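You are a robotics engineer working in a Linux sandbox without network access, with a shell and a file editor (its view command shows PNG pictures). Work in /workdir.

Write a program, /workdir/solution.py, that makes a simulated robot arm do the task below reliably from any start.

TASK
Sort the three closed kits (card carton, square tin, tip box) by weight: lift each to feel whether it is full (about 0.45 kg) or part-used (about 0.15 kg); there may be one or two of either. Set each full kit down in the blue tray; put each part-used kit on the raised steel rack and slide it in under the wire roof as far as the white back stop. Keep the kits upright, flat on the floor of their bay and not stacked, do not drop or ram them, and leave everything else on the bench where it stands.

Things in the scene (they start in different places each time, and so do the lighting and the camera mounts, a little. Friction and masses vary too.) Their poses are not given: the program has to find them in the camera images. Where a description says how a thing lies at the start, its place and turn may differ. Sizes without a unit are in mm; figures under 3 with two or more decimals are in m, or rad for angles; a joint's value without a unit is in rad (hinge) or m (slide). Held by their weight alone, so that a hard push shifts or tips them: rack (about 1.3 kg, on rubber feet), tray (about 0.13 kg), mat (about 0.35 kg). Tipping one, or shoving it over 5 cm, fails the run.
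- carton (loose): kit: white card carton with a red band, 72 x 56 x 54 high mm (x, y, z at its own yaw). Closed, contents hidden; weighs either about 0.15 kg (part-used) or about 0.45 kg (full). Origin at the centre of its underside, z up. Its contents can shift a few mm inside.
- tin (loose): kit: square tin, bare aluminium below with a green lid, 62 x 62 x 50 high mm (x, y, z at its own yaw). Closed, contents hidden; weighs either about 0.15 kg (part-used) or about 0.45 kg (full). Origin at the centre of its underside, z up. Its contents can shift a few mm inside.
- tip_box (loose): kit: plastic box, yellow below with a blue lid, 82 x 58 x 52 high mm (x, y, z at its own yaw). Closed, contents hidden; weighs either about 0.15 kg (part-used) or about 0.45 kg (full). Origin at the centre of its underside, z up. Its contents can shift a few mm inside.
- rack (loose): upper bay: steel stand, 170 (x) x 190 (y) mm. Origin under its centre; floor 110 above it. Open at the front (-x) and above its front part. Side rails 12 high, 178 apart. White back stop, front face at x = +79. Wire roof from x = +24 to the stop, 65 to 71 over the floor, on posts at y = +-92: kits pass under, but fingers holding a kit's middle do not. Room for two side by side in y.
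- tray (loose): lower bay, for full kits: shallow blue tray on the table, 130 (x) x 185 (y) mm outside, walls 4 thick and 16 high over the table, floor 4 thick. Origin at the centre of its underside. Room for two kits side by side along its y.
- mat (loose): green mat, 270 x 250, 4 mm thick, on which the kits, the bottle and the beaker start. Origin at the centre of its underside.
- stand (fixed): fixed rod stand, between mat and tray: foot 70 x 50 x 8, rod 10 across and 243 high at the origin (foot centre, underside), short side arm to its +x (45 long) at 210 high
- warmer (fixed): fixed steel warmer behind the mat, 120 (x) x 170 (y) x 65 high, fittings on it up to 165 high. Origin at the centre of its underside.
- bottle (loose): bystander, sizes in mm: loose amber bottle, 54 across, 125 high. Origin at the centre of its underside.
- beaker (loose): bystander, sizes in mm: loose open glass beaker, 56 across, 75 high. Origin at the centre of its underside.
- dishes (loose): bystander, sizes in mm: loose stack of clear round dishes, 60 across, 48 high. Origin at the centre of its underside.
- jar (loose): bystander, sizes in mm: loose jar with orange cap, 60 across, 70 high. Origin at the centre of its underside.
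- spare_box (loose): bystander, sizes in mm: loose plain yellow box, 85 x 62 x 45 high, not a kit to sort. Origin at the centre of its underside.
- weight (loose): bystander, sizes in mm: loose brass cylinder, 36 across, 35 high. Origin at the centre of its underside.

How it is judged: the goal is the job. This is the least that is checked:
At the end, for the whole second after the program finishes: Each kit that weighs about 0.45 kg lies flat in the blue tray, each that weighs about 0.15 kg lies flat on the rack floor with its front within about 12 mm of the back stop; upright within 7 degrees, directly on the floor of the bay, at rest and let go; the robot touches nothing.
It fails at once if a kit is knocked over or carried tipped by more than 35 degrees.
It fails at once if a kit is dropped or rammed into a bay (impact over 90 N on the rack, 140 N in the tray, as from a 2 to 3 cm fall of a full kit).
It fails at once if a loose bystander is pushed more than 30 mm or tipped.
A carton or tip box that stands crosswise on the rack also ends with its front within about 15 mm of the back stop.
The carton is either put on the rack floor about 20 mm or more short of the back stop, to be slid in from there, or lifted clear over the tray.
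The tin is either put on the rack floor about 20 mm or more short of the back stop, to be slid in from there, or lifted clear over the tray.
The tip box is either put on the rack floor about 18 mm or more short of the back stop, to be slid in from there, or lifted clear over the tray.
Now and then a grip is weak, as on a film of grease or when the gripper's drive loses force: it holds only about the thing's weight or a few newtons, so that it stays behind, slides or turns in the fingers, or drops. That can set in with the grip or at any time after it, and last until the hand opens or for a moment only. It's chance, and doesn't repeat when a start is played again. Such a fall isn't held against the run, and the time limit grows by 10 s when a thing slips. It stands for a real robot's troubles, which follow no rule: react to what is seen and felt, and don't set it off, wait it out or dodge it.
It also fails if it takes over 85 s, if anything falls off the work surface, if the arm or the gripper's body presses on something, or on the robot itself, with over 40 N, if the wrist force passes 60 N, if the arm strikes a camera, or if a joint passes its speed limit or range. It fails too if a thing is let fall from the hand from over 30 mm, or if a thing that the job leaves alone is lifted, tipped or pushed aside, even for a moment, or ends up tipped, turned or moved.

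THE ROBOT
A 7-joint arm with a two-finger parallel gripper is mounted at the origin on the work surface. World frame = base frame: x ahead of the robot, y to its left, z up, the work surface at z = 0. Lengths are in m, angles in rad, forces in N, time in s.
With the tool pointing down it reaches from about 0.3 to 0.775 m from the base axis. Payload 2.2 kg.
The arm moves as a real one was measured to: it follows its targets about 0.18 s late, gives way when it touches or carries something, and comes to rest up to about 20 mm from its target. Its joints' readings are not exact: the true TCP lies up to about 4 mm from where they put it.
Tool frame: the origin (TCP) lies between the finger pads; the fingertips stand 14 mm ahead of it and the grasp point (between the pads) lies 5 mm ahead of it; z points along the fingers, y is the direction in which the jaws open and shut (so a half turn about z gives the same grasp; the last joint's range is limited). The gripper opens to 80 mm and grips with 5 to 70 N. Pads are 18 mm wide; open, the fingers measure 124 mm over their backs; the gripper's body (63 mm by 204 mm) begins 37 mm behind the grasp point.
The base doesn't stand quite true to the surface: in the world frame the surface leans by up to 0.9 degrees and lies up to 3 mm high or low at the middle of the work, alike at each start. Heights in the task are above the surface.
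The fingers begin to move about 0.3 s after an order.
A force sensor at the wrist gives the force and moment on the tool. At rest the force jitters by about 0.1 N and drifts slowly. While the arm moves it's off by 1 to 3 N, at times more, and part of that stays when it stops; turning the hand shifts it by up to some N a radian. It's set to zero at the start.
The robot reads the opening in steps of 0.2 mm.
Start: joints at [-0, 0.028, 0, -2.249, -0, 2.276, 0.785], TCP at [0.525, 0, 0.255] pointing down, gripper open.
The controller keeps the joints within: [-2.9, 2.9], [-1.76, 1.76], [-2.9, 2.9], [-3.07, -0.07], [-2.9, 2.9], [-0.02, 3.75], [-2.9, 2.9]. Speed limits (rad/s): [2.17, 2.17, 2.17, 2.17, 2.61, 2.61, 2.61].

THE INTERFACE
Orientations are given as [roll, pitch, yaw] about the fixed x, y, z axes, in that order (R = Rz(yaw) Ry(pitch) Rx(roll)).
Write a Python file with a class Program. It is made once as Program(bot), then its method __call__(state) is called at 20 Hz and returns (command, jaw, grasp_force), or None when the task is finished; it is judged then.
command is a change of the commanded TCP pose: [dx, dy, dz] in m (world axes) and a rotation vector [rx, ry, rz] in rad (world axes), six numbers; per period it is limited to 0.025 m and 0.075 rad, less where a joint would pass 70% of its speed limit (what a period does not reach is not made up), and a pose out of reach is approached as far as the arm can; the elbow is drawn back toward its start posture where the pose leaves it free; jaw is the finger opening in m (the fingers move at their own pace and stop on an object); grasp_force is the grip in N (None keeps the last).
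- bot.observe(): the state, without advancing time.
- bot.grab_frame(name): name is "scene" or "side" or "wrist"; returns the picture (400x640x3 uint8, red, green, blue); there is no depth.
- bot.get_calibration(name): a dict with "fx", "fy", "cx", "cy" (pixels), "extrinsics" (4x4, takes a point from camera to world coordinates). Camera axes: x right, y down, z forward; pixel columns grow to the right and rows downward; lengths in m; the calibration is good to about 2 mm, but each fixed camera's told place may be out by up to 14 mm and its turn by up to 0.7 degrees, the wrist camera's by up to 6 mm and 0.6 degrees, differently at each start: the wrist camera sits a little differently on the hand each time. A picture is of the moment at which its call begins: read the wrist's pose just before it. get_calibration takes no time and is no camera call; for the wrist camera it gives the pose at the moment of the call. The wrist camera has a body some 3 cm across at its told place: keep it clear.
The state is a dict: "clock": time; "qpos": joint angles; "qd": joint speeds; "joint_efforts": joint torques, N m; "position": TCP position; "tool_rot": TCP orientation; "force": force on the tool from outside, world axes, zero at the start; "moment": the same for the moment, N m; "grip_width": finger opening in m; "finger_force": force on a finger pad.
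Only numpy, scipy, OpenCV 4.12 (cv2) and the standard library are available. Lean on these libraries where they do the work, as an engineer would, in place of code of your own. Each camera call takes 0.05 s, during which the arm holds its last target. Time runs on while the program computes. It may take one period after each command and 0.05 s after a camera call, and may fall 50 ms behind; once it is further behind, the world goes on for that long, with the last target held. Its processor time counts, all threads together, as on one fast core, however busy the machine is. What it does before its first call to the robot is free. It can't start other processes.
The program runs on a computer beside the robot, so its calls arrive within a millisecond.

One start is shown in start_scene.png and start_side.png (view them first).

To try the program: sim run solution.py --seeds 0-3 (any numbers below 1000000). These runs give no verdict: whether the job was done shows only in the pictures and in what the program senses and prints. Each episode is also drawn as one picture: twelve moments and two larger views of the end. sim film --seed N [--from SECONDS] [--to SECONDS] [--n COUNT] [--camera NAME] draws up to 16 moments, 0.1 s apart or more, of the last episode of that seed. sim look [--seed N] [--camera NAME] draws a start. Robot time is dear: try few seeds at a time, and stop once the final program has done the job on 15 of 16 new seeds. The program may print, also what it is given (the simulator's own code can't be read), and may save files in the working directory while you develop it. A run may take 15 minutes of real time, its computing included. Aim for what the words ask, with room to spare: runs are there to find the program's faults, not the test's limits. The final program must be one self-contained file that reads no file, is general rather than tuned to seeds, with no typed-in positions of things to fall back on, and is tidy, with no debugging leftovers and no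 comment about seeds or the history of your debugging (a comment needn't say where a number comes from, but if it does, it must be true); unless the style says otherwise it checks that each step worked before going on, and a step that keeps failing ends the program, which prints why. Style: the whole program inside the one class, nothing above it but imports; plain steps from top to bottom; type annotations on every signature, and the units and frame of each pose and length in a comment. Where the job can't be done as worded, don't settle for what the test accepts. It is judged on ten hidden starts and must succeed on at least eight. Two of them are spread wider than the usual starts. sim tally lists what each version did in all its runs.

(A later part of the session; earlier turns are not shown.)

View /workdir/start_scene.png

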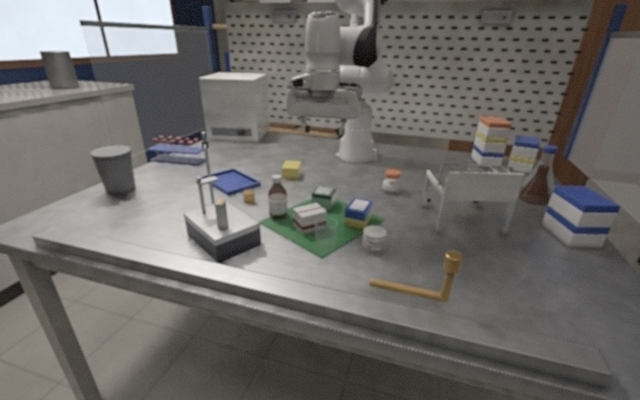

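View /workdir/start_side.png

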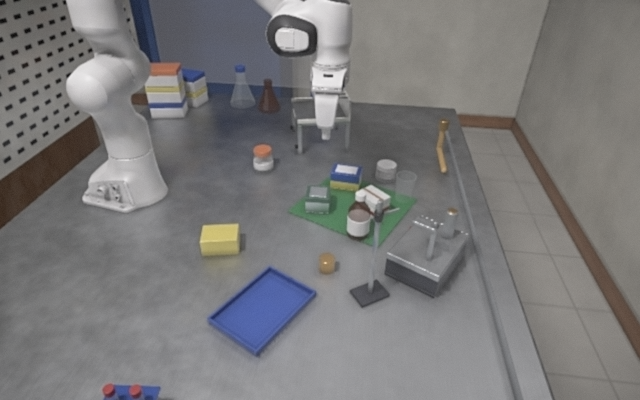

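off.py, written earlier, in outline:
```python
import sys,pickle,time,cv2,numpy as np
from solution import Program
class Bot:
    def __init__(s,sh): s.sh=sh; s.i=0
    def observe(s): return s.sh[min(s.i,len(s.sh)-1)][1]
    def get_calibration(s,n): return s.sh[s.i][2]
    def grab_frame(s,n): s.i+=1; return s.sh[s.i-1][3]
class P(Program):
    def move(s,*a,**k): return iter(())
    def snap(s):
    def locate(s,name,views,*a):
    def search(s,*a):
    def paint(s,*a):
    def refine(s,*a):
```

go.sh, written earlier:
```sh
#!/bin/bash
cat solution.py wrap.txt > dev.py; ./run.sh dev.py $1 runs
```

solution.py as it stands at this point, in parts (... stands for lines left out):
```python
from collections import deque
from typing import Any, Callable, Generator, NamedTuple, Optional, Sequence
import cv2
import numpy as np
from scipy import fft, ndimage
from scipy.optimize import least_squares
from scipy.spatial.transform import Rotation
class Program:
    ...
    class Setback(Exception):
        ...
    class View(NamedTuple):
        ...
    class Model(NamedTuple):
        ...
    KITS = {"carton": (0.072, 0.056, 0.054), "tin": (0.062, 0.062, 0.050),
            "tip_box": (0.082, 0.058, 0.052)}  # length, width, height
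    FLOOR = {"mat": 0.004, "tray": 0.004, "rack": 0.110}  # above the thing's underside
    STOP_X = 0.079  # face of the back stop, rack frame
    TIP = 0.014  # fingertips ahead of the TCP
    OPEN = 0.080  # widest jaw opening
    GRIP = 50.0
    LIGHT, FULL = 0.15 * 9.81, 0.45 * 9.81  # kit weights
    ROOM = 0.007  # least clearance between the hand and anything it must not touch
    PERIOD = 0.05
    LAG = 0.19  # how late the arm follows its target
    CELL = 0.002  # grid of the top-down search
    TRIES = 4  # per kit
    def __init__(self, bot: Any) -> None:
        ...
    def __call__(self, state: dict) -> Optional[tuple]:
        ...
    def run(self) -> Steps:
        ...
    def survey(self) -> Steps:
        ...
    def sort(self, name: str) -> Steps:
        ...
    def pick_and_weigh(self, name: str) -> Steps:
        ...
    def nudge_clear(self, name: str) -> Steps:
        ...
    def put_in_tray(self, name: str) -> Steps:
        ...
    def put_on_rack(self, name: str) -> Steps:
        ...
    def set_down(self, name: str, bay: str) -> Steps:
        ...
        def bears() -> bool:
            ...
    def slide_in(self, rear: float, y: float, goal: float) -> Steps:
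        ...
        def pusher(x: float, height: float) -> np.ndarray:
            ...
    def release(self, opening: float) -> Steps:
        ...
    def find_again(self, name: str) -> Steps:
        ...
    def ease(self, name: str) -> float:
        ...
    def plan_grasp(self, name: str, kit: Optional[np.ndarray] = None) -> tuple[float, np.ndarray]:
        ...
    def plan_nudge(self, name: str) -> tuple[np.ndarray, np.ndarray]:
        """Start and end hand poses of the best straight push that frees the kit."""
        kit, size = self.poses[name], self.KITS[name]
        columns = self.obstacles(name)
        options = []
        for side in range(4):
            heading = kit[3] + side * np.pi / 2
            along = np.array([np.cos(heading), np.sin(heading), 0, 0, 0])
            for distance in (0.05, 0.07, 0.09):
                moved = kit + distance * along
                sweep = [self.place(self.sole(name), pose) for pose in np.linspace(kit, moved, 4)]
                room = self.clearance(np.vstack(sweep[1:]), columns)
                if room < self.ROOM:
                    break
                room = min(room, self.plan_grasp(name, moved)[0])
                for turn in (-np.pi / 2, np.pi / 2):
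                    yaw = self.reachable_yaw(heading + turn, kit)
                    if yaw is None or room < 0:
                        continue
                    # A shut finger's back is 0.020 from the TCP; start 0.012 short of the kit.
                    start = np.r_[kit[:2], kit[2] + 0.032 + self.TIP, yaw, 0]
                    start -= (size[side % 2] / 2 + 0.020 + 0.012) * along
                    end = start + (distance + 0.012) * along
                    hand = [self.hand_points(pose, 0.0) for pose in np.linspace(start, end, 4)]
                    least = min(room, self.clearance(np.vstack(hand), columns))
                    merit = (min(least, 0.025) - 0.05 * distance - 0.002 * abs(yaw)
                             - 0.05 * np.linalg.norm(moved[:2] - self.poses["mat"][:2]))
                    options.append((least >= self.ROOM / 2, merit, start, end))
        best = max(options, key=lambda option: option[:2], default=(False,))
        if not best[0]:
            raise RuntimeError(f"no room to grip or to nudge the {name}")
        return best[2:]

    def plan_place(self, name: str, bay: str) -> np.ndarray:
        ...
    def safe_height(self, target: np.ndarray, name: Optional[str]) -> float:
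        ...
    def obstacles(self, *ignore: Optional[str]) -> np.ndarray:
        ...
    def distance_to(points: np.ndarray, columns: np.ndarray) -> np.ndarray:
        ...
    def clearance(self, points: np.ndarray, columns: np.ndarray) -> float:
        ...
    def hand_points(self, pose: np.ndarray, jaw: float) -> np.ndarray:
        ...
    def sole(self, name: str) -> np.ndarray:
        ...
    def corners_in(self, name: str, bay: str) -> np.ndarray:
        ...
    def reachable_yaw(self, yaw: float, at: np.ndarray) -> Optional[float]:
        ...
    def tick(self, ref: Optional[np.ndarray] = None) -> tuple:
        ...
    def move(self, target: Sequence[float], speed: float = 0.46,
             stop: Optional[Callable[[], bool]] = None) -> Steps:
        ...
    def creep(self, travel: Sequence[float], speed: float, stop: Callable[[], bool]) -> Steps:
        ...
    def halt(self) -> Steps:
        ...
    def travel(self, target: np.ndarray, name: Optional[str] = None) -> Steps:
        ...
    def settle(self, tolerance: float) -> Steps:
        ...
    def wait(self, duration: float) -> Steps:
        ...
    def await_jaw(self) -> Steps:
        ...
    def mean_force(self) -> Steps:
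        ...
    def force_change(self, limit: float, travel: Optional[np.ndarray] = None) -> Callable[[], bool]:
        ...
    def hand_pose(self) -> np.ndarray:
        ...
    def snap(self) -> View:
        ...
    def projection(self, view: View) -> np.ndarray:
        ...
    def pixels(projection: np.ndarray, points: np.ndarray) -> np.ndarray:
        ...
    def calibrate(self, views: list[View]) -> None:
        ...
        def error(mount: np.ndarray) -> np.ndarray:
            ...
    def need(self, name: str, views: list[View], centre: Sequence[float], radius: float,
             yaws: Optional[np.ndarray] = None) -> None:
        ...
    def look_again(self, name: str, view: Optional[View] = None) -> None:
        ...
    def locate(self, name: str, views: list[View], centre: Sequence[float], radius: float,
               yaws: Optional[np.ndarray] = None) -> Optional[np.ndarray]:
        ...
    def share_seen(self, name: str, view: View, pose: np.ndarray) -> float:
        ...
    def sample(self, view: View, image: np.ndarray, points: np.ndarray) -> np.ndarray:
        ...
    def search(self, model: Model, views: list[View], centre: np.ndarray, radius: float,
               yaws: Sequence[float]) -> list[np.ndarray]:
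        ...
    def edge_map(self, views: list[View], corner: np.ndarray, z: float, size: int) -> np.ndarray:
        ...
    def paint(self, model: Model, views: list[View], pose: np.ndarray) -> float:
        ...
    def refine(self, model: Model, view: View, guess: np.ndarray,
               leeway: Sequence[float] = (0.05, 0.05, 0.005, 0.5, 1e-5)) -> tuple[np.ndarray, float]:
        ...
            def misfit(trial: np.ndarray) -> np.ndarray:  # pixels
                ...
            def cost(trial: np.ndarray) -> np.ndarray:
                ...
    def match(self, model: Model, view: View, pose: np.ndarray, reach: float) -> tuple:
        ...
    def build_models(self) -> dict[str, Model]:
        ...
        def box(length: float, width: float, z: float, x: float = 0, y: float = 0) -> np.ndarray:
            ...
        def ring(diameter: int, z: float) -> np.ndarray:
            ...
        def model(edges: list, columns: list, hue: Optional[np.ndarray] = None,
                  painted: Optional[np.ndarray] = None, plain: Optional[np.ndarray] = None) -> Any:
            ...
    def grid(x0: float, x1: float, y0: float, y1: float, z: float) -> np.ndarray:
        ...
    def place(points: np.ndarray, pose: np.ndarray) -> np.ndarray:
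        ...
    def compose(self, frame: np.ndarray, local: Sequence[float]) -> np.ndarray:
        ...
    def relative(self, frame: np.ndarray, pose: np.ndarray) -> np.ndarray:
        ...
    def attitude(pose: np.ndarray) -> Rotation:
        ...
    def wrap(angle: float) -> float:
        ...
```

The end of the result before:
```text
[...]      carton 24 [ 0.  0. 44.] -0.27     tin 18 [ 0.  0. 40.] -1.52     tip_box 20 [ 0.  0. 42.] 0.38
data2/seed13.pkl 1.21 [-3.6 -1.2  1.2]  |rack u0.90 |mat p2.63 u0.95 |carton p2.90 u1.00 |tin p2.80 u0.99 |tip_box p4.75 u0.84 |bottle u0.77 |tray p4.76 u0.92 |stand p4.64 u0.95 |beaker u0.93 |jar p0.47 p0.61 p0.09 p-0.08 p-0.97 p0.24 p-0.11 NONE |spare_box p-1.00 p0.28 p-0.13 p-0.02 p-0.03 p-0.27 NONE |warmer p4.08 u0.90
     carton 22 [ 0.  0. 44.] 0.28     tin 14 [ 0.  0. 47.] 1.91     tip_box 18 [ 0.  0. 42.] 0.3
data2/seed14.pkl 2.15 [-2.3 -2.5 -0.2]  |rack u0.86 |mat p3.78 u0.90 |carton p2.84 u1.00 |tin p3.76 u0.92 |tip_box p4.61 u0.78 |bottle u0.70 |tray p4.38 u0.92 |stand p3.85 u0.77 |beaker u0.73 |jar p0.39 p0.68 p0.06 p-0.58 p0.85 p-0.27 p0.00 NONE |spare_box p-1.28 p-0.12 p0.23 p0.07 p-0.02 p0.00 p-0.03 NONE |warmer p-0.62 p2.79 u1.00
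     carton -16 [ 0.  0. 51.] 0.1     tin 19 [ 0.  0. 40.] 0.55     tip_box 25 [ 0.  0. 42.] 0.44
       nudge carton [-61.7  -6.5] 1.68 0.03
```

```bash
cd /workdir; sed -i 's/for distance in (0.05, 0.07, 0.09):/for distance in (0.02, 0.035, 0.05, 0.07, 0.09, 0.12):/' solution.py; OMP_NUM_THREADS=1 OPENBLAS_NUM_THREADS=1 python3 off.py data2/seed{6,8,9,10,14}.pkl | grep -e nudge -e ERR; ./go.sh 7-8; ls pics
```

```text
       nudge tip_box [-56.3  59.6] 0.76 0.07
       nudge tip_box [-130.   23.] 1.4 0.06
       nudge carton [-103.9  -81.5] 2.24 0.04
       nudge tip_box [-81.8  -5.6] -1.5 0.06
       nudge carton [-61.7  -6.5] 1.68 0.05
seed 7: ran (58.86 s, 1.26 s of it while the program computed)
  peaks (forces smoothed over 0.04 s; joint_speed as a share of its limit): {'wrist_N': 14.76, 'joint_speed': 0.72}
    tip_box: weighs 1.37 N
    place room 0.1339
    place room 0.1339
    touch [-1.07 -0.93  7.26  0.    0.  ]
    hit True [ -0.86  -0.11  -2.26  -4.09 478.28]
    gap 0.0002
    tip_box: in the rack at 21.4 s
    tin: weighs 4.24 N
    place room 0.0140
    place room 0.0212
    touch [-2.51  1.37 18.61  0.    0.  ]
    tin: in the tray at 38.7 s
    carton: weighs 1.37 N
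    place room 0.0224
    place room 0.0176
    touch [-3.2  -3.04  2.91  0.    0.  ]
    hit True [  0.29   0.21  -0.86   1.32 475.33]
    gap -0.0054
    carton: in the rack at 57.5 s
seed 8: ran (58.37 s, 1.57 s of it while the program computed)
  peaks (forces smoothed over 0.04 s; joint_speed as a share of its limit): {'wrist_N': 10.77, 'joint_speed': 0.68}
    carton: weighs 4.34 N
    place room 0.0342
    place room 0.0355
    touch [-5.42  5.16  1.84  0.    0.  ]
    carton: in the tray at 18.6 s
    tin: weighs 4.64 N
    place room 0.0087
    place room 0.0087
    touch [-0.47  1.14 -1.29  0.    0.  ]
    tin: in the tray at 32.0 s
    tip_box: weighs 1.70 N
    place room 0.1015
    place room 0.1015
    touch [1.68 0.96 2.87 0.   0.  ]
    hit True [ -7.76   0.35  -1.26   0.47 475.01]
    gap 0.0017
    tip_box: in the rack at 57.0 s
2 run
film_15_10.png
film_15_11.png
film_15_12.png
film_15_13.png
film_15_14.png
film_15_3.png
film_15_4.png
film_15_5.png
film_15_6.png
film_15_7.png
film_15_8.png
film_15_9.png
film_17_7.png
film_17_8.png
film_3_0.png
film_3_1.png
film_3_2.png
look_1.png
look_2.png
look_3.png
look_4.png
look_5.png
look_6.png
look_7.png
```

View /workdir/pics/film_17_7.png

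```bash
cd /workdir; cat > lg.py <<'E'
import sys,pickle,numpy as np,cv2
from scipy.spatial.transform import Rotation as R
np.set_printoptions(precision=1,suppress=True,linewidth=200,floatmode='fixed',sign=' ')
shots,log,ev,mount,poses=pickle.load(open(f'runs/seed{sys.argv[1]}.pkl','rb'))
if sys.argv[2]=='ph':
    last=None
    for st,ref,c,n in log:
        if n!=last: print(f"{st['clock']:.2f} {n}",ref[:3]*1e3,(st['position']-ref[:3])*1e3); last=n
elif sys.argv[2]=='im':
    from solution import Program
    from off import Bot
    p=Program(Bot(shots)); p.mount=mount; out=[]; print(mount*1e3)
    for i,s in enumerate(shots):
        v=p.snap(); im=s[3][...,::-1].copy()
        for k,n,c,q,sup in ev:
            if k==i: print(i,f"{s[1]['clock']:.1f}",n,c*1e3,None if q is None else (q[:3]*1e3,round(q[3],3)),round(sup,2))
            if q is not None and (k==i or i<4 and k<5 and ev[0][0]<=k<=3):
                for u in p.pixels(p.projection(v),p.place(p.models[n].edges[:,:3],q)):
                    if abs(u).max()<2000: cv2.circle(im,tuple(int(round(a)) for a in u),1,(0,0,255),-1)
        cv2.putText(im,f"{i} {s[1]['clock']:.1f}",(5,25),0,.8,(0,255,255),2); out.append(cv2.resize(im,(480,300),interpolation=cv2.INTER_AREA))
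    while len(out)%4: out.append(out[0]*0)
    cv2.imwrite('m.png',np.vstack([np.hstack(out[i:i+4]) for i in range(0,len(out),4)]))
else:
    a,b=map(float,sys.argv[2:4]); k=int(sys.argv[4]) if len(sys.argv)>4 else 1
    for st,ref,c,n in log[::k]:
        if a<=st['clock']<=b:
            er=(R.from_euler('xyz',st['tool_rot'])*R.from_euler('xyz',[np.pi,-ref[4],ref[3]]).inv()).as_rotvec()
            print(f"{st['clock']:.2f}",st['position']*1e3,(st['position']-ref[:3])*1e3,(er*1e3).round().astype(int),'F',st['force'],f"w{st['grip_width']*1e3:.1f} ff{st['finger_force']:.1f}",n.split('/',1)[-1][-28:])
E
python3 lg.py 7 im; python3 lg.py 7 ph; python3 lg.py 7 33 38
```

View /workdir/m.png

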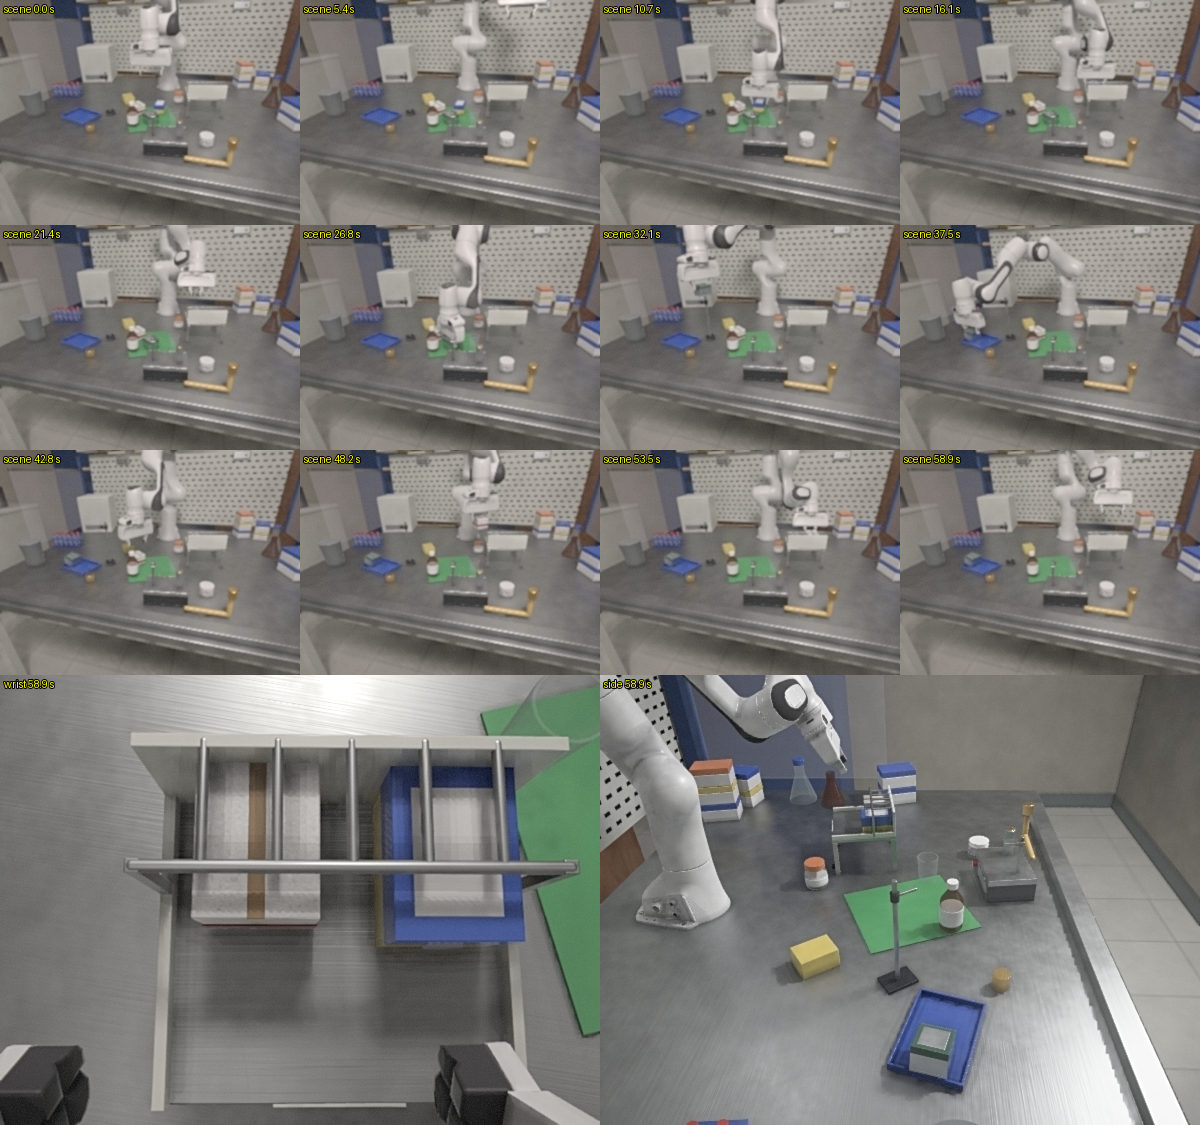

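```text
[ 0.8 -0.1  1.1]
3 4.1 rack [ 500.0  330.0    0.0] (array([ 390.2,  262.7,    0.9]), np.float64(0.122)) 0.81
3 4.1 mat [520.0 -20.0   0.0] (array([524.0,  -8.1,   3.8]), np.float64(-1.201)) 0.95
3 4.1 carton [524.0  -8.1   4.0] (array([480.2, -96.1,   7.2]), np.float64(0.867)) 0.9
3 4.1 tin [524.0  -8.1   4.0] (array([ 580.8,    4.7,    6.4]), np.float64(-0.786)) 1.0
3 4.1 tip_box [524.0  -8.1   4.0] (array([ 439.7,   26.0,    8.5]), np.float64(-0.014)) 1.0
3 4.1 bottle [524.0  -8.1   4.0] (array([626.2, -78.1,   3.7]), np.float64(0.018)) 0.78
3 4.1 tray [ 460.0 -360.0    0.0] (array([ 586.9, -400.7,   -5.2]), np.float64(-0.313)) 0.92
3 4.1 stand [ 555.4 -204.4   -0.0] (array([ 507.3, -255.5,   -0.3]), np.float64(0.586)) 0.88
3 4.1 beaker [524.0  -8.1   4.0] (array([ 573.9,  121.3,    4.0]), np.float64(0.015)) 0.78
3 4.1 jar [524.0  -8.1   0.0] None 0
3 4.1 spare_box [524.0  -8.1   0.0] None 0
3 4.1 warmer [784.0  -8.1   0.0] (array([773.5, 114.9,  -2.7]), np.float64(0.09)) 1.0
4 7.2 tip_box [ 439.7   26.0    8.5] (array([ 440.6,   29.7,    7.1]), np.float64(-0.003)) 0.94
5 13.2 rack [ 390.2  262.7    0.9] None 0.49
6 21.4 rack [ 390.2  262.7    0.9] (array([ 385.9,  267.5,    3.6]), np.float64(0.137)) 0.66
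6 21.4 tip_box [ 433.8  219.0  110.9] (array([ 430.4,  223.1,  114.9]), np.float64(0.146)) 0.82
7 25.5 tin [ 581.6    8.4    5.0] (array([ 584.5,    9.7,    7.1]), np.float64(-0.774)) 0.94
8 34.8 tray [ 586.9 -400.7   -5.2] (array([ 592.4, -403.3,   -6.7]), np.float64(-0.273)) 0.54
9 38.7 tray [ 592.4 -403.3   -6.7] (array([ 596.2, -394.1,  -10.6]), np.float64(-0.313)) 0.83
9 38.7 tin [ 585.3 -448.4   16.0] (array([ 586.3, -444.9,   10.6]), np.float64(2.845)) 0.67
10 42.4 carton [484.0 -91.1   7.8] (array([486.5, -91.8,   8.2]), np.float64(0.873)) 1.0
11 49.0 rack [ 385.9  267.5    3.6] (array([ 387.4,  261.6,    5.1]), np.float64(0.144)) 0.58
12 57.5 rack [ 387.4  261.6    5.1] (array([ 384.9,  266.3,    5.9]), np.float64(0.137)) 0.7
12 57.5 carton [ 423.2  314.1  115.1] (array([ 427.4,  313.9,  120.2]), np.float64(0.142)) 0.88
0.00 survey/move [523.8  -1.3 253.7] [ 0.4  1.3 -1.1]
1.49 survey/wait [ 430.0 -280.0  480.0] [-12.6  21.8 -11.6]
1.69 survey/move [ 430.4 -277.8  479.8] [-12.9   3.8   4.8]
2.69 survey/wait [ 480.0    0.0  460.0] [ -7.3 -22.0   4.5]
2.89 survey/move [ 479.7    2.1  460.3] [-12.2   3.2  -0.8]
3.94 survey/wait [ 440.0  290.0  500.0] [ -1.2 -24.9  -2.2]
4.14 sort/pick_and_weigh/travel/move [ 440.0  288.9  498.8] [ 1.2  3.1  2.6]
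7.06 sort/pick_and_weigh/settle/wait [ 439.7   26.0  135.5] [  2.0   3.0  32.4]
7.21 sort/pick_and_weigh/move [ 439.8   26.4  133.4] [ 1.5  2.0  3.7]
8.36 sort/pick_and_weigh/settle/wait [ 440.6   29.7   49.1] [-4.6 -0.2  6.3]
8.51 sort/pick_and_weigh/settle [ 440.6   29.7   49.1] [-5.4  0.1 -3.7]
9.36 sort/pick_and_weigh/mean_force [ 440.6   29.7   49.1] [ 3.6 -0.1 -2.5]
9.61 sort/pick_and_weigh [ 440.6   29.7   49.1] [ 3.2 -0.3 -2.6]
10.21 sort/pick_and_weigh/move [ 440.6   29.7   49.9] [ 2.0  0.3 -0.2]
10.81 sort/pick_and_weigh/wait [ 440.6   29.7   89.1] [  1.2   0.3 -13.0]
11.16 sort/pick_and_weigh/mean_force [ 440.6   29.7   89.1] [-1.2  0.3  6.2]
11.41 sort/put_on_rack/set_down/travel/move [ 440.6   29.7   91.4] [-4.2  0.1  2.2]
12.96 sort/put_on_rack/set_down/settle/wait [ 365.2  211.6  248.5] [-0.1 -4.8 -2.2]
13.11 sort/put_on_rack/set_down/settle [ 365.2  211.6  248.5] [-4.9  1.9  0.1]
13.16 sort/put_on_rack/set_down/move [ 365.2  211.6  246.7] [-4.6  1.1  2.5]
13.71 sort/put_on_rack/set_down/settle/wait [ 365.2  211.6  183.5] [-4.7 -3.6 32.0]
13.86 sort/put_on_rack/set_down/settle [ 365.2  211.6  183.5] [-5.7 -1.6  8.3]
14.71 sort/put_on_rack/set_down/move [ 365.2  211.6  183.1] [ 3.1  1.9 -0.4]
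15.36 sort/put_on_rack/set_down/creep [ 365.2  211.6  157.5] [-0.6 -0.6 11.9]
15.51 sort/put_on_rack/set_down/creep/halt [ 364.1  210.7  160.8] [ 0.0  0.0  0.0]
15.56 sort/put_on_rack/set_down/release/await_jaw [ 364.1  210.7  160.8] [ 0.5  0.1 -0.0]
16.06 sort/put_on_rack/slide_in/move [ 361.9  210.4  161.0] [ 2.9  0.7 -1.4]
16.76 sort/put_on_rack/slide_in/await_jaw [ 298.0  202.3  150.3] [  2.7   4.2  16.3]
17.41 sort/put_on_rack/slide_in/settle/wait [ 298.0  202.3  150.3] [-6.6 -8.4  2.2]
17.56 sort/put_on_rack/slide_in/settle [ 298.0  202.3  150.3] [-3.2 -4.1  0.8]
17.66 sort/put_on_rack/slide_in/move [ 298.3  202.3  150.3] [-1.0 -1.0 -0.1]
19.06 sort/put_on_rack/slide_in/wait [ 371.9  211.4  147.2] [-3.4  2.4  0.4]
19.26 sort/put_on_rack/slide_in/creep [ 372.4  211.4  147.2] [ 3.4  3.1 -0.9]
20.21 sort/put_on_rack/slide_in/creep/halt [ 377.9  212.0  144.9] [ 0.0  0.0  0.0]
20.26 sort/put_on_rack/slide_in/move [ 376.1  211.8  145.7] [ 1.8  0.2 -0.8]
21.16 sort/put_on_rack/slide_in/wait [ 354.0  209.2  269.2] [  8.4   6.3 -64.8]
21.36 sort/pick_and_weigh/travel/move [ 354.2  209.0  269.1] [  1.2   2.2 -32.7]
24.61 sort/pick_and_weigh/settle/wait [ 581.6    8.4  130.0] [  4.8   0.9  35.1]
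24.76 sort/pick_and_weigh/settle [ 581.6    8.4  130.0] [ 2.3  0.0  3.3]
25.46 sort/pick_and_weigh/move [ 581.9    8.5  127.9] [ 3.3 -0.7  3.7]
26.56 sort/pick_and_weigh/settle/wait [ 584.5    9.7   47.1] [-3.9 -0.8  8.9]
26.71 sort/pick_and_weigh/settle [ 584.5    9.7   47.1] [-0.3 -0.5 -2.1]
27.56 sort/pick_and_weigh/mean_force [ 584.5    9.7   47.1] [ 6.5  0.3 -1.6]
27.81 sort/pick_and_weigh [ 584.5    9.7   47.1] [ 3.7  0.2  0.7]
28.36 sort/pick_and_weigh/move [ 584.5    9.7   47.9] [-1.4  0.9 -0.2]
28.96 sort/pick_and_weigh/wait [ 584.5    9.7   87.1] [  2.5  -0.8 -20.9]
29.31 sort/pick_and_weigh/mean_force [ 584.5    9.7   87.1] [ 0.6  0.1  4.5]
29.56 sort/put_in_tray/set_down/travel/move [ 584.5    9.7   89.6] [-2.9  0.2  1.0]
34.36 sort/put_in_tray/set_down/settle/wait [ 581.9 -447.2  134.4] [-1.9  2.3 15.1]
34.51 sort/put_in_tray/set_down/settle [ 581.9 -447.2  134.4] [-3.5  3.1 -4.9]
34.81 sort/put_in_tray/set_down/move [ 582.1 -447.3  132.8] [-2.6  1.6 -1.8]
35.41 sort/put_in_tray/set_down/settle/wait [ 589.3 -449.9   67.9] [-6.7  5.6 29.6]
35.56 sort/put_in_tray/set_down/settle [ 589.3 -449.9   67.9] [-4.4  4.4  5.3]
36.41 sort/put_in_tray/set_down/move [ 589.3 -449.9   67.4] [ 5.1 -4.1  0.1]
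36.96 sort/put_in_tray/set_down/move/halt [ 586.8 -448.5   56.5] [ 0.0  0.0  0.0]
37.01 sort/put_in_tray/set_down/release/await_jaw [ 586.8 -448.5   56.5] [ 0.1 -0.0  0.1]
37.46 sort/put_in_tray/move [ 586.8 -448.5   57.4] [ 0.4  1.2  0.9]
38.56 sort/put_in_tray/wait [ 586.8 -448.5  196.5] [ -2.0   1.2 -25.3]
38.71 sort/pick_and_weigh/travel/move [ 586.8 -448.5  198.9] [-3.1  3.7  5.0]
41.36 sort/pick_and_weigh/settle/wait [484.0 -91.1 136.8] [-2.3  2.2 24.1]
41.51 sort/pick_and_weigh/settle [484.0 -91.1 136.8] [-2.8  1.1 -4.3]
42.36 sort/pick_and_weigh/move [484.3 -91.1 134.8] [ 6.5 -1.8  4.3]
43.51 sort/pick_and_weigh/settle/wait [486.5 -91.8  52.2] [-3.5  1.5  8.1]
43.66 sort/pick_and_weigh/settle [486.5 -91.8  52.2] [ 0.0  0.4 -2.1]
44.51 sort/pick_and_weigh/mean_force [486.5 -91.8  52.2] [ 5.1 -1.1 -2.9]
44.76 sort/pick_and_weigh [486.5 -91.8  52.2] [ 4.4 -1.3 -0.3]
45.36 sort/pick_and_weigh/move [486.5 -91.8  52.9] [-1.7 -0.0  0.0]
46.01 sort/pick_and_weigh/wait [486.5 -91.8  92.2] [  3.4  -2.0 -12.3]
46.36 sort/pick_and_weigh/mean_force [486.5 -91.8  92.2] [-0.4 -0.0  5.5]
46.61 sort/put_on_rack/set_down/travel/move [486.5 -91.8  94.6] [-4.0  1.1  0.9]
48.81 sort/put_on_rack/set_down/settle/wait [ 350.2  313.3  253.2] [-14.4  -9.0   5.5]
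48.96 sort/put_on_rack/set_down/settle [ 350.2  313.3  253.2] [-7.0  0.5  2.9]
49.01 sort/put_on_rack/set_down/move [ 350.2  313.1  251.5] [-3.3  1.5  3.2]
49.56 sort/put_on_rack/set_down/settle/wait [ 351.4  307.2  189.8] [  6.6   7.7  22.9]
49.71 sort/put_on_rack/set_down/settle [ 351.4  307.2  189.8] [ 1.5  4.0  0.1]
50.41 sort/put_on_rack/set_down/move [ 351.4  307.2  189.4] [ 2.0  1.7 -0.6]
51.06 sort/put_on_rack/set_down/creep [ 351.4  307.2  163.8] [-4.1 -4.9 14.3]
51.36 sort/put_on_rack/set_down/creep/halt [ 348.2  304.1  162.7] [ 0.0  0.0  0.0]
51.41 sort/put_on_rack/set_down/release/await_jaw [ 348.2  304.1  162.7] [ 0.3  0.3  0.1]
51.91 sort/put_on_rack/slide_in/move [ 346.1  303.8  163.0] [ 2.8  0.2 -1.1]
52.66 sort/put_on_rack/slide_in/await_jaw [ 287.9  294.4  151.4] [  0.1   3.9  16.0]
53.21 sort/put_on_rack/slide_in/settle/wait [ 287.9  294.4  151.4] [ -7.7 -11.3   4.2]
53.36 sort/put_on_rack/slide_in/settle [ 287.9  294.4  151.4] [-6.3 -4.8  1.9]
53.51 sort/put_on_rack/slide_in/move [ 288.2  294.4  151.4] [-2.0  1.2  0.1]
55.01 sort/put_on_rack/slide_in/wait [ 366.4  305.8  151.4] [-1.5  1.2 -1.1]
55.21 sort/put_on_rack/slide_in/creep [ 367.0  305.9  151.4] [ 1.8  1.9 -2.2]
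56.36 sort/put_on_rack/slide_in/creep/halt [ 373.5  307.0  150.6] [ 0.0  0.0  0.0]
56.41 sort/put_on_rack/slide_in/move [ 371.6  306.7  151.2] [ 1.9  0.3 -0.7]
57.31 sort/put_on_rack/slide_in/wait [ 348.6  303.2  273.4] [  5.4   6.2 -28.2]
57.51  [ 348.6  303.2  273.4] [-5.7 -3.4  7.6]
33.01 [ 583.1 -400.9  308.0] [ 1.0 25.4 -0.3] [ -1   2 171] F [-0.3  0.4 -4.5] w61.7 ff50.0 in_tray/set_down/travel/move
33.06 [ 583.1 -408.0  307.9] [ 1.1 23.0 -0.4] [ -1   2 157] F [-0.1  0.1 -4.2] w61.7 ff50.0 in_tray/set_down/travel/move
33.11 [ 583.1 -414.8  307.8] [ 1.1 20.4 -0.6] [ -2   3 143] F [ 0.4 -0.1 -4.0] w61.7 ff50.0 in_tray/set_down/travel/move
33.16 [ 583.1 -421.1  307.7] [ 1.1 17.6 -0.6] [ -2   4 128] F [ 0.3 -0.7 -4.0] w61.7 ff50.0 in_tray/set_down/travel/move
33.21 [ 583.0 -427.0  307.6] [ 1.1 14.7 -0.7] [ -3   5 112] F [-0.1 -0.7 -4.4] w61.7 ff50.0 in_tray/set_down/travel/move
33.26 [ 583.0 -432.5  307.6] [ 1.0 11.6 -0.8] [-4  5 96] F [ 0.1 -0.9 -4.5] w61.7 ff50.0 in_tray/set_down/travel/move
33.31 [ 583.0 -437.3  307.5] [ 1.1  8.5 -0.8] [-5  6 79] F [ 0.4 -1.3 -5.0] w61.7 ff50.0 in_tray/set_down/travel/move
33.36 [ 583.2 -441.4  307.5] [ 1.2  5.4 -0.9] [-6  6 62] F [ 0.7 -1.0 -5.0] w61.7 ff50.0 in_tray/set_down/travel/move
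33.41 [ 583.4 -444.9  307.4] [ 1.5  2.3 -0.9] [-6  6 44] F [ 0.6 -1.1 -4.7] w61.7 ff50.0 in_tray/set_down/travel/move
33.46 [ 583.8 -447.6  307.3] [ 1.9 -0.4  0.5] [-5  5 27] F [ 0.4 -1.0 -4.9] w61.7 ff50.0 in_tray/set_down/travel/move
33.51 [ 584.3 -449.6  307.2] [ 2.3 -2.4  4.8] [-4  4 14] F [ 0.5 -1.2 -4.5] w61.7 ff50.0 in_tray/set_down/travel/move
33.56 [ 584.8 -450.9  307.1] [ 2.9 -3.7 11.6] [-3  2  4] F [ 0.4 -1.1 -4.8] w61.7 ff50.0 in_tray/set_down/travel/move
33.61 [ 585.3 -451.5  306.7] [ 3.4 -4.3 20.4] [-1 -1 -3] F [ 0.4 -1.4 -4.3] w61.7 ff50.0 in_tray/set_down/travel/move
33.66 [ 585.6 -451.2  305.9] [ 3.6 -4.0 30.3] [ 2 -2 -7] F [-0.6 -0.6 -4.4] w61.7 ff50.0 in_tray/set_down/travel/move
33.71 [ 585.9 -450.7  304.3] [ 4.0 -3.5 41.0] [  6  -2 -10] F [ 0.2 -1.0 -3.5] w61.7 ff50.0 in_tray/set_down/travel/move
33.76 [ 586.3 -449.9  301.3] [ 4.3 -2.7 51.4] [ 10  -1 -12] F [-0.2 -0.6 -3.2] w61.7 ff50.0 in_tray/set_down/travel/move
33.81 [ 586.8 -449.3  296.3] [ 4.9 -2.1 60.5] [ 13  -2 -13] F [-0.2 -1.0 -1.7] w61.7 ff50.0 in_tray/set_down/travel/move
33.86 [ 587.4 -448.9  288.8] [ 5.5 -1.7 67.4] [ 15  -4 -13] F [-0.7 -0.7 -2.3] w61.7 ff50.0 in_tray/set_down/travel/move
33.91 [ 587.9 -448.7  278.8] [ 5.9 -1.5 71.8] [ 15  -7 -13] F [ 0.1 -0.6 -3.7] w61.7 ff50.0 in_tray/set_down/travel/move
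33.96 [ 588.1 -448.5  266.4] [ 6.1 -1.3 73.6] [ 15  -8 -14] F [-0.3 -0.4 -4.6] w61.7 ff50.0 in_tray/set_down/travel/move
34.01 [ 587.9 -448.3  252.2] [ 5.9 -1.1 72.7] [ 14  -9 -15] F [-0.3 -0.7 -4.6] w61.7 ff50.0 in_tray/set_down/travel/move
34.06 [ 587.3 -448.1  236.7] [ 5.3 -0.9 69.5] [ 12  -8 -15] F [ 0.3 -0.4 -5.1] w61.7 ff50.0 in_tray/set_down/travel/move
34.11 [ 586.3 -447.8  220.6] [ 4.4 -0.6 64.2] [ 10  -6 -15] F [-1.0 -0.9 -3.6] w61.7 ff50.0 in_tray/set_down/travel/move
34.16 [ 585.1 -447.3  204.4] [ 3.2 -0.1 57.1] [  8  -3 -15] F [-0.5 -1.3 -5.0] w61.7 ff50.0 in_tray/set_down/travel/move
34.21 [ 583.8 -446.7  188.7] [  1.9   0.5  48.3] [  6  -1 -14] F [-0.5 -1.0 -5.2] w61.7 ff50.0 in_tray/set_down/travel/move
34.26 [ 582.4 -446.1  174.1] [  0.5   1.1  38.1] [  5   2 -14] F [-0.7 -0.9 -5.4] w61.7 ff50.0 in_tray/set_down/travel/move
34.31 [ 581.1 -445.4  160.9] [-0.8  1.8 26.5] [  3   5 -12] F [-0.3 -0.6 -7.0] w61.7 ff50.0 in_tray/set_down/travel/move
34.36 [ 580.0 -444.9  149.5] [-1.9  2.3 15.1] [  2   7 -11] F [ 0.1 -1.0 -6.4] w61.7 ff50.0 in_tray/set_down/settle/wait
34.41 [ 579.2 -444.4  140.3] [-2.8  2.8  5.9] [  1   8 -10] F [ 0.2 -0.1 -6.7] w61.7 ff50.0 in_tray/set_down/settle/wait
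34.46 [ 578.6 -444.1  133.6] [-3.3  3.1 -0.8] [ 1  9 -8] F [ 0.1 -0.9 -7.0] w61.7 ff50.0 in_tray/set_down/settle/wait
34.51 [ 578.4 -444.1  129.5] [-3.5  3.1 -4.9] [ 0  9 -7] F [ 0.2 -0.5 -6.1] w61.7 ff50.0 put_in_tray/set_down/settle
34.56 [ 578.5 -444.2  127.6] [-3.5  3.0 -6.8] [ 0  9 -5] F [ 0.1 -0.5 -5.8] w61.7 ff50.0 put_in_tray/set_down/settle
34.61 [ 578.7 -444.4  127.5] [-3.3  2.8 -6.9] [ 0  8 -4] F [ 0.4 -0.8 -4.6] w61.7 ff50.0 put_in_tray/set_down/settle
34.66 [ 578.9 -444.7  128.1] [-3.0  2.5 -6.3] [-1  6 -3] F [ 0.1 -0.9 -4.7] w61.7 ff50.0 put_in_tray/set_down/settle
34.71 [ 579.1 -445.0  128.9] [-2.9  2.2 -5.5] [-1  4 -2] F [ 0.3 -0.5 -4.6] w61.7 ff50.0 put_in_tray/set_down/settle
34.76 [ 579.2 -445.3  129.9] [-2.7  1.9 -4.5] [-1  2 -2] F [-0.1 -0.6 -4.3] w61.7 ff50.0 put_in_tray/set_down/settle
34.81 [ 579.5 -445.6  131.1] [-2.6  1.6 -1.8] [-1  0 -2] F [-0.4 -0.8 -4.6] w61.7 ff50.0 put_in_tray/set_down/move
34.91 [ 580.3 -446.4  133.5] [-2.3  1.0  5.0] [-2 -4 -2] F [ 0.1 -0.7 -4.5] w61.7 ff50.0 put_in_tray/set_down/move
34.96 [ 580.7 -446.7  134.5] [-2.6  0.9 12.3] [-3 -5 -5] F [-0.1 -0.8 -4.4] w61.7 ff50.0 put_in_tray/set_down/move
35.01 [ 581.0 -447.0  135.1] [-3.1  1.0 20.7] [-3 -7 -9] F [ 0.2 -0.8 -4.2] w61.7 ff50.0 put_in_tray/set_down/move
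35.06 [ 581.2 -446.9  135.1] [-4.0  1.4 29.4] [ -3  -7 -13] F [ 0.4 -1.0 -4.3] w61.7 ff50.0 put_in_tray/set_down/move
35.11 [ 581.2 -446.6  134.3] [-5.0  2.2 37.7] [ -1  -7 -17] F [ 0.2 -1.0 -3.4] w61.7 ff50.0 put_in_tray/set_down/move
35.16 [ 581.1 -446.0  132.3] [-6.1  3.1 44.4] [  1  -5 -21] F [ 0.3 -1.2 -3.1] w61.7 ff50.0 put_in_tray/set_down/move
35.21 [ 581.0 -445.4  128.5] [-7.0  4.1 48.5] [  2  -3 -23] F [-0.1 -1.2 -3.8] w61.7 ff50.0 put_in_tray/set_down/move
35.26 [ 581.1 -444.9  122.8] [-7.5  4.8 49.2] [  3  -2 -25] F [ 0.2 -0.6 -4.0] w61.7 ff50.0 put_in_tray/set_down/move
35.31 [ 581.5 -444.5  115.4] [-7.7  5.3 46.0] [  3   0 -25] F [-0.6 -0.5 -3.4] w61.7 ff50.0 put_in_tray/set_down/move
35.36 [ 582.0 -444.3  106.8] [-7.4  5.6 38.9] [  3   2 -23] F [ 0.4 -0.7 -4.5] w61.7 ff50.0 put_in_tray/set_down/move
35.41 [ 582.6 -444.3   97.4] [-6.7  5.6 29.6] [  3   4 -21] F [ 0.8 -1.1 -5.0] w61.7 ff50.0 in_tray/set_down/settle/wait
35.46 [ 583.3 -444.5   88.2] [-6.0  5.4 20.4] [  3   5 -18] F [ 0.5 -0.4 -5.9] w61.7 ff50.0 in_tray/set_down/settle/wait
35.51 [ 584.1 -444.9   79.9] [-5.2  5.0 12.1] [  2   7 -16] F [-0.6 -0.7 -5.9] w61.7 ff50.0 in_tray/set_down/settle/wait
35.56 [ 584.9 -445.5   73.1] [-4.4  4.4  5.3] [  2   8 -13] F [-0.2 -0.2 -6.0] w61.7 ff50.0 put_in_tray/set_down/settle
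35.61 [ 585.8 -446.2   68.1] [-3.5  3.7  0.2] [  1   9 -12] F [ 0.2  0.0 -6.0] w61.7 ff50.0 put_in_tray/set_down/settle
35.66 [ 586.8 -447.1   64.7] [-2.5  2.8 -3.2] [  1   8 -10] F [-0.3 -0.1 -5.8] w61.7 ff50.0 put_in_tray/set_down/settle
35.71 [ 587.9 -448.2   62.8] [-1.4  1.7 -5.0] [ 0  7 -8] F [-0.4 -0.4 -5.8] w61.7 ff50.0 put_in_tray/set_down/settle
35.76 [ 589.1 -449.3   62.1] [-0.2  0.6 -5.7] [-1  5 -6] F [-0.2 -0.2 -5.9] w61.7 ff50.0 put_in_tray/set_down/settle
35.81 [ 590.2 -450.5   62.4] [ 0.9 -0.6 -5.5] [-3  2 -4] F [-0.0 -0.4 -5.6] w61.7 ff50.0 put_in_tray/set_down/settle
35.86 [ 591.3 -451.6   63.3] [ 1.9 -1.7 -4.6] [-4 -1 -3] F [-0.3 -0.7 -4.9] w61.7 ff50.0 put_in_tray/set_down/settle
35.91 [ 592.1 -452.5   64.6] [ 2.7 -2.6 -3.3] [-5 -4 -2] F [-0.5 -0.7 -4.5] w61.7 ff50.0 put_in_tray/set_down/settle
35.96 [ 592.9 -453.4   65.9] [ 3.5 -3.5 -2.0] [-7 -7 -1] F [-0.1 -0.3 -4.7] w61.7 ff50.0 put_in_tray/set_down/settle
36.01 [ 593.5 -454.1   66.9] [ 4.2 -4.2 -1.0] [-7 -9  0] F [-0.3 -0.5 -4.9] w61.7 ff50.0 put_in_tray/set_down/settle
36.06 [ 593.9 -454.5   67.5] [ 4.5 -4.6 -0.3] [ -8 -10   1] F [-0.3 -0.5 -4.6] w61.7 ff50.0 put_in_tray/set_down/settle
36.11 [ 594.0 -454.7   67.8] [ 4.7 -4.8 -0.1] [ -8 -11   1] F [ 0.1 -0.7 -4.2] w61.7 ff50.0 put_in_tray/set_down/settle
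36.16 [ 594.0 -454.7   67.7] [ 4.7 -4.8 -0.1] [ -8 -11   2] F [ 0.1 -0.7 -4.6] w61.7 ff50.0 put_in_tray/set_down/settle
36.21 [ 594.1 -454.6   67.7] [ 4.7 -4.7 -0.2] [ -7 -11   3] F [-0.1 -0.6 -4.3] w61.7 ff50.0 put_in_tray/set_down/settle
36.26 [ 594.1 -454.5   67.6] [ 4.8 -4.6 -0.2] [ -7 -11   3] F [-0.2 -0.5 -4.5] w61.7 ff50.0 put_in_tray/set_down/settle
36.31 [ 594.2 -454.3   67.6] [ 4.9 -4.4 -0.3] [ -7 -11   4] F [-0.2 -0.6 -4.3] w61.7 ff50.0 put_in_tray/set_down/settle
36.36 [ 594.3 -454.2   67.6] [ 5.0 -4.3 -0.3] [ -7 -11   5] F [-0.0 -0.3 -4.6] w61.7 ff50.0 put_in_tray/set_down/settle
36.41 [ 594.4 -454.0   67.5] [ 5.1 -4.1  0.1] [ -7 -11   6] F [ 0.0 -0.4 -4.6] w61.7 ff50.0 put_in_tray/set_down/move
36.46 [ 594.5 -453.9   67.5] [ 5.2 -4.0  1.2] [ -7 -11   6] F [-0.2 -0.5 -4.6] w61.7 ff50.0 put_in_tray/set_down/move
36.51 [ 594.5 -453.8   67.4] [ 5.2 -3.9  3.0] [ -7 -11   7] F [-0.1 -0.4 -4.1] w61.7 ff50.0 put_in_tray/set_down/move
36.56 [ 594.4 -453.6   67.3] [ 5.1 -3.8  5.0] [ -7 -10   7] F [-0.0 -0.6 -4.3] w61.7 ff50.0 put_in_tray/set_down/move
36.61 [ 594.2 -453.4   66.9] [ 4.8 -3.5  7.2] [ -6 -10   8] F [-0.1 -0.7 -4.2] w61.7 ff50.0 put_in_tray/set_down/move
36.66 [ 593.6 -453.1   66.1] [ 4.3 -3.2  9.3] [-5 -8  8] F [ 0.1 -0.4 -4.4] w61.7 ff50.0 put_in_tray/set_down/move
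36.71 [ 592.8 -452.5   65.0] [ 3.5 -2.7 11.1] [-3 -6  8] F [ 0.1 -0.6 -4.3] w61.7 ff50.0 put_in_tray/set_down/move
36.76 [ 591.8 -451.9   63.5] [ 2.4 -2.0 12.4] [-1 -4  8] F [ 0.1 -1.0 -3.9] w61.7 ff50.0 put_in_tray/set_down/move
36.81 [ 590.5 -451.0   61.8] [ 1.2 -1.1 13.3] [ 1 -1  8] F [-0.3 -0.5 -4.2] w61.7 ff50.0 put_in_tray/set_down/move
36.86 [ 589.2 -450.1   60.0] [-0.2 -0.2 13.7] [ 4  2  8] F [-0.4 -0.7 -4.4] w61.7 ff50.0 put_in_tray/set_down/move
36.91 [ 587.8 -449.1   58.0] [-1.6  0.7 13.6] [ 7  6  8] F [-0.2 -0.2 -4.1] w61.7 ff50.0 put_in_tray/set_down/move
36.96 [ 586.8 -448.5   56.5] [ 0.0  0.0  0.0] [ 8  8  9] F [ 0.4  0.7  3.6] w61.7 ff50.0 t_in_tray/set_down/move/halt
37.01 [ 586.9 -448.5   56.6] [ 0.1 -0.0  0.1] [ 8  8  9] F [-0.5  0.3  1.6] w61.7 ff50.0 y/set_down/release/await_jaw
37.06 [ 586.9 -448.6   56.6] [ 0.1 -0.0  0.1] [  8   8  10] F [-0.2 -0.3 -0.1] w61.7 ff50.0 y/set_down/release/await_jaw
37.11 [ 586.9 -448.6   56.8] [ 0.1 -0.1  0.4] [  8   8  10] F [ 0.7 -1.0 -3.4] w61.7 ff50.0 y/set_down/release/await_jaw
37.16 [ 586.7 -448.5   56.8] [-0.1  0.0  0.3] [  8   8  10] F [ 0.9 -0.7 -3.2] w61.7 ff50.0 y/set_down/release/await_jaw
37.21 [ 586.6 -448.5   56.8] [-0.2  0.0  0.3] [  8   7  10] F [ 0.9 -0.6 -3.1] w61.7 ff50.0 y/set_down/release/await_jaw
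37.26 [ 586.6 -448.5   56.8] [-0.2  0.1  0.3] [  7   6  10] F [ 0.8 -0.5 -3.1] w61.7 ff50.0 y/set_down/release/await_jaw
37.31 [ 586.6 -448.4   56.7] [-0.3  0.1  0.3] [  6   5  10] F [ 0.6 -0.5 -3.0] w61.7 ff50.0 y/set_down/release/await_jaw
37.36 [ 586.6 -448.3   56.9] [-0.2  0.2  0.4] [  6   4  10] F [ 0.7  0.7 -1.2] w64.0 ff0.7 y/set_down/release/await_jaw
37.41 [ 586.9 -447.9   57.5] [ 0.1  0.7  1.0] [  6   2  10] F [ 0.6  1.1 -1.2] w67.6 ff0.8 y/set_down/release/await_jaw
37.46 [ 587.2 -447.3   58.3] [ 0.4  1.2  0.9] [  6   1  10] F [ 0.2  1.2 -1.3] w69.7 ff0.8 put_in_tray/move
37.51 [ 587.6 -446.8   59.1] [ 0.7  1.7 -0.9] [  6   0  10] F [ 0.4  1.4 -1.3] w70.4 ff0.8 put_in_tray/move
37.56 [ 587.8 -446.4   59.7] [ 1.0  2.1 -4.1] [ 6 -1  9] F [ 0.3  1.3 -1.5] w70.6 ff0.8 put_in_tray/move
37.61 [ 587.9 -446.2   60.3] [ 1.1  2.3 -8.2] [ 5 -1  8] F [ 0.5  1.0 -1.5] w70.8 ff0.8 put_in_tray/move
37.66 [ 587.9 -446.2   60.9] [  1.1   2.4 -12.8] [ 4 -2  7] F [ 0.3  1.2 -1.5] w70.8 ff0.8 put_in_tray/move
37.71 [ 587.9 -446.3   62.0] [  1.1   2.2 -17.2] [ 3 -2  6] F [ 0.6  1.2 -1.9] w70.8 ff0.8 put_in_tray/move
37.76 [ 588.1 -446.7   63.8] [  1.3   1.8 -20.6] [ 1 -3  5] F [ 0.7  1.8 -1.8] w70.8 ff0.8 put_in_tray/move
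37.81 [ 588.4 -447.3   66.5] [  1.6   1.2 -22.7] [-1 -5  3] F [ 0.5  1.9 -1.8] w70.8 ff0.8 put_in_tray/move
37.86 [ 588.9 -448.1   70.1] [  2.1   0.4 -22.8] [-4 -8  2] F [ 0.1  1.0 -1.3] w70.8 ff0.8 put_in_tray/move
37.91 [ 589.5 -449.4   74.9] [  2.7  -0.9 -20.7] [ -8 -11   2] F [ 0.3 -0.2  0.6] w70.8 ff0.0 put_in_tray/move
37.96 [ 589.9 -451.1   80.6] [  3.1  -2.6 -15.9] [-13 -15   0] F [-0.1 -0.5  0.1] w70.8 ff0.0 put_in_tray/move
```

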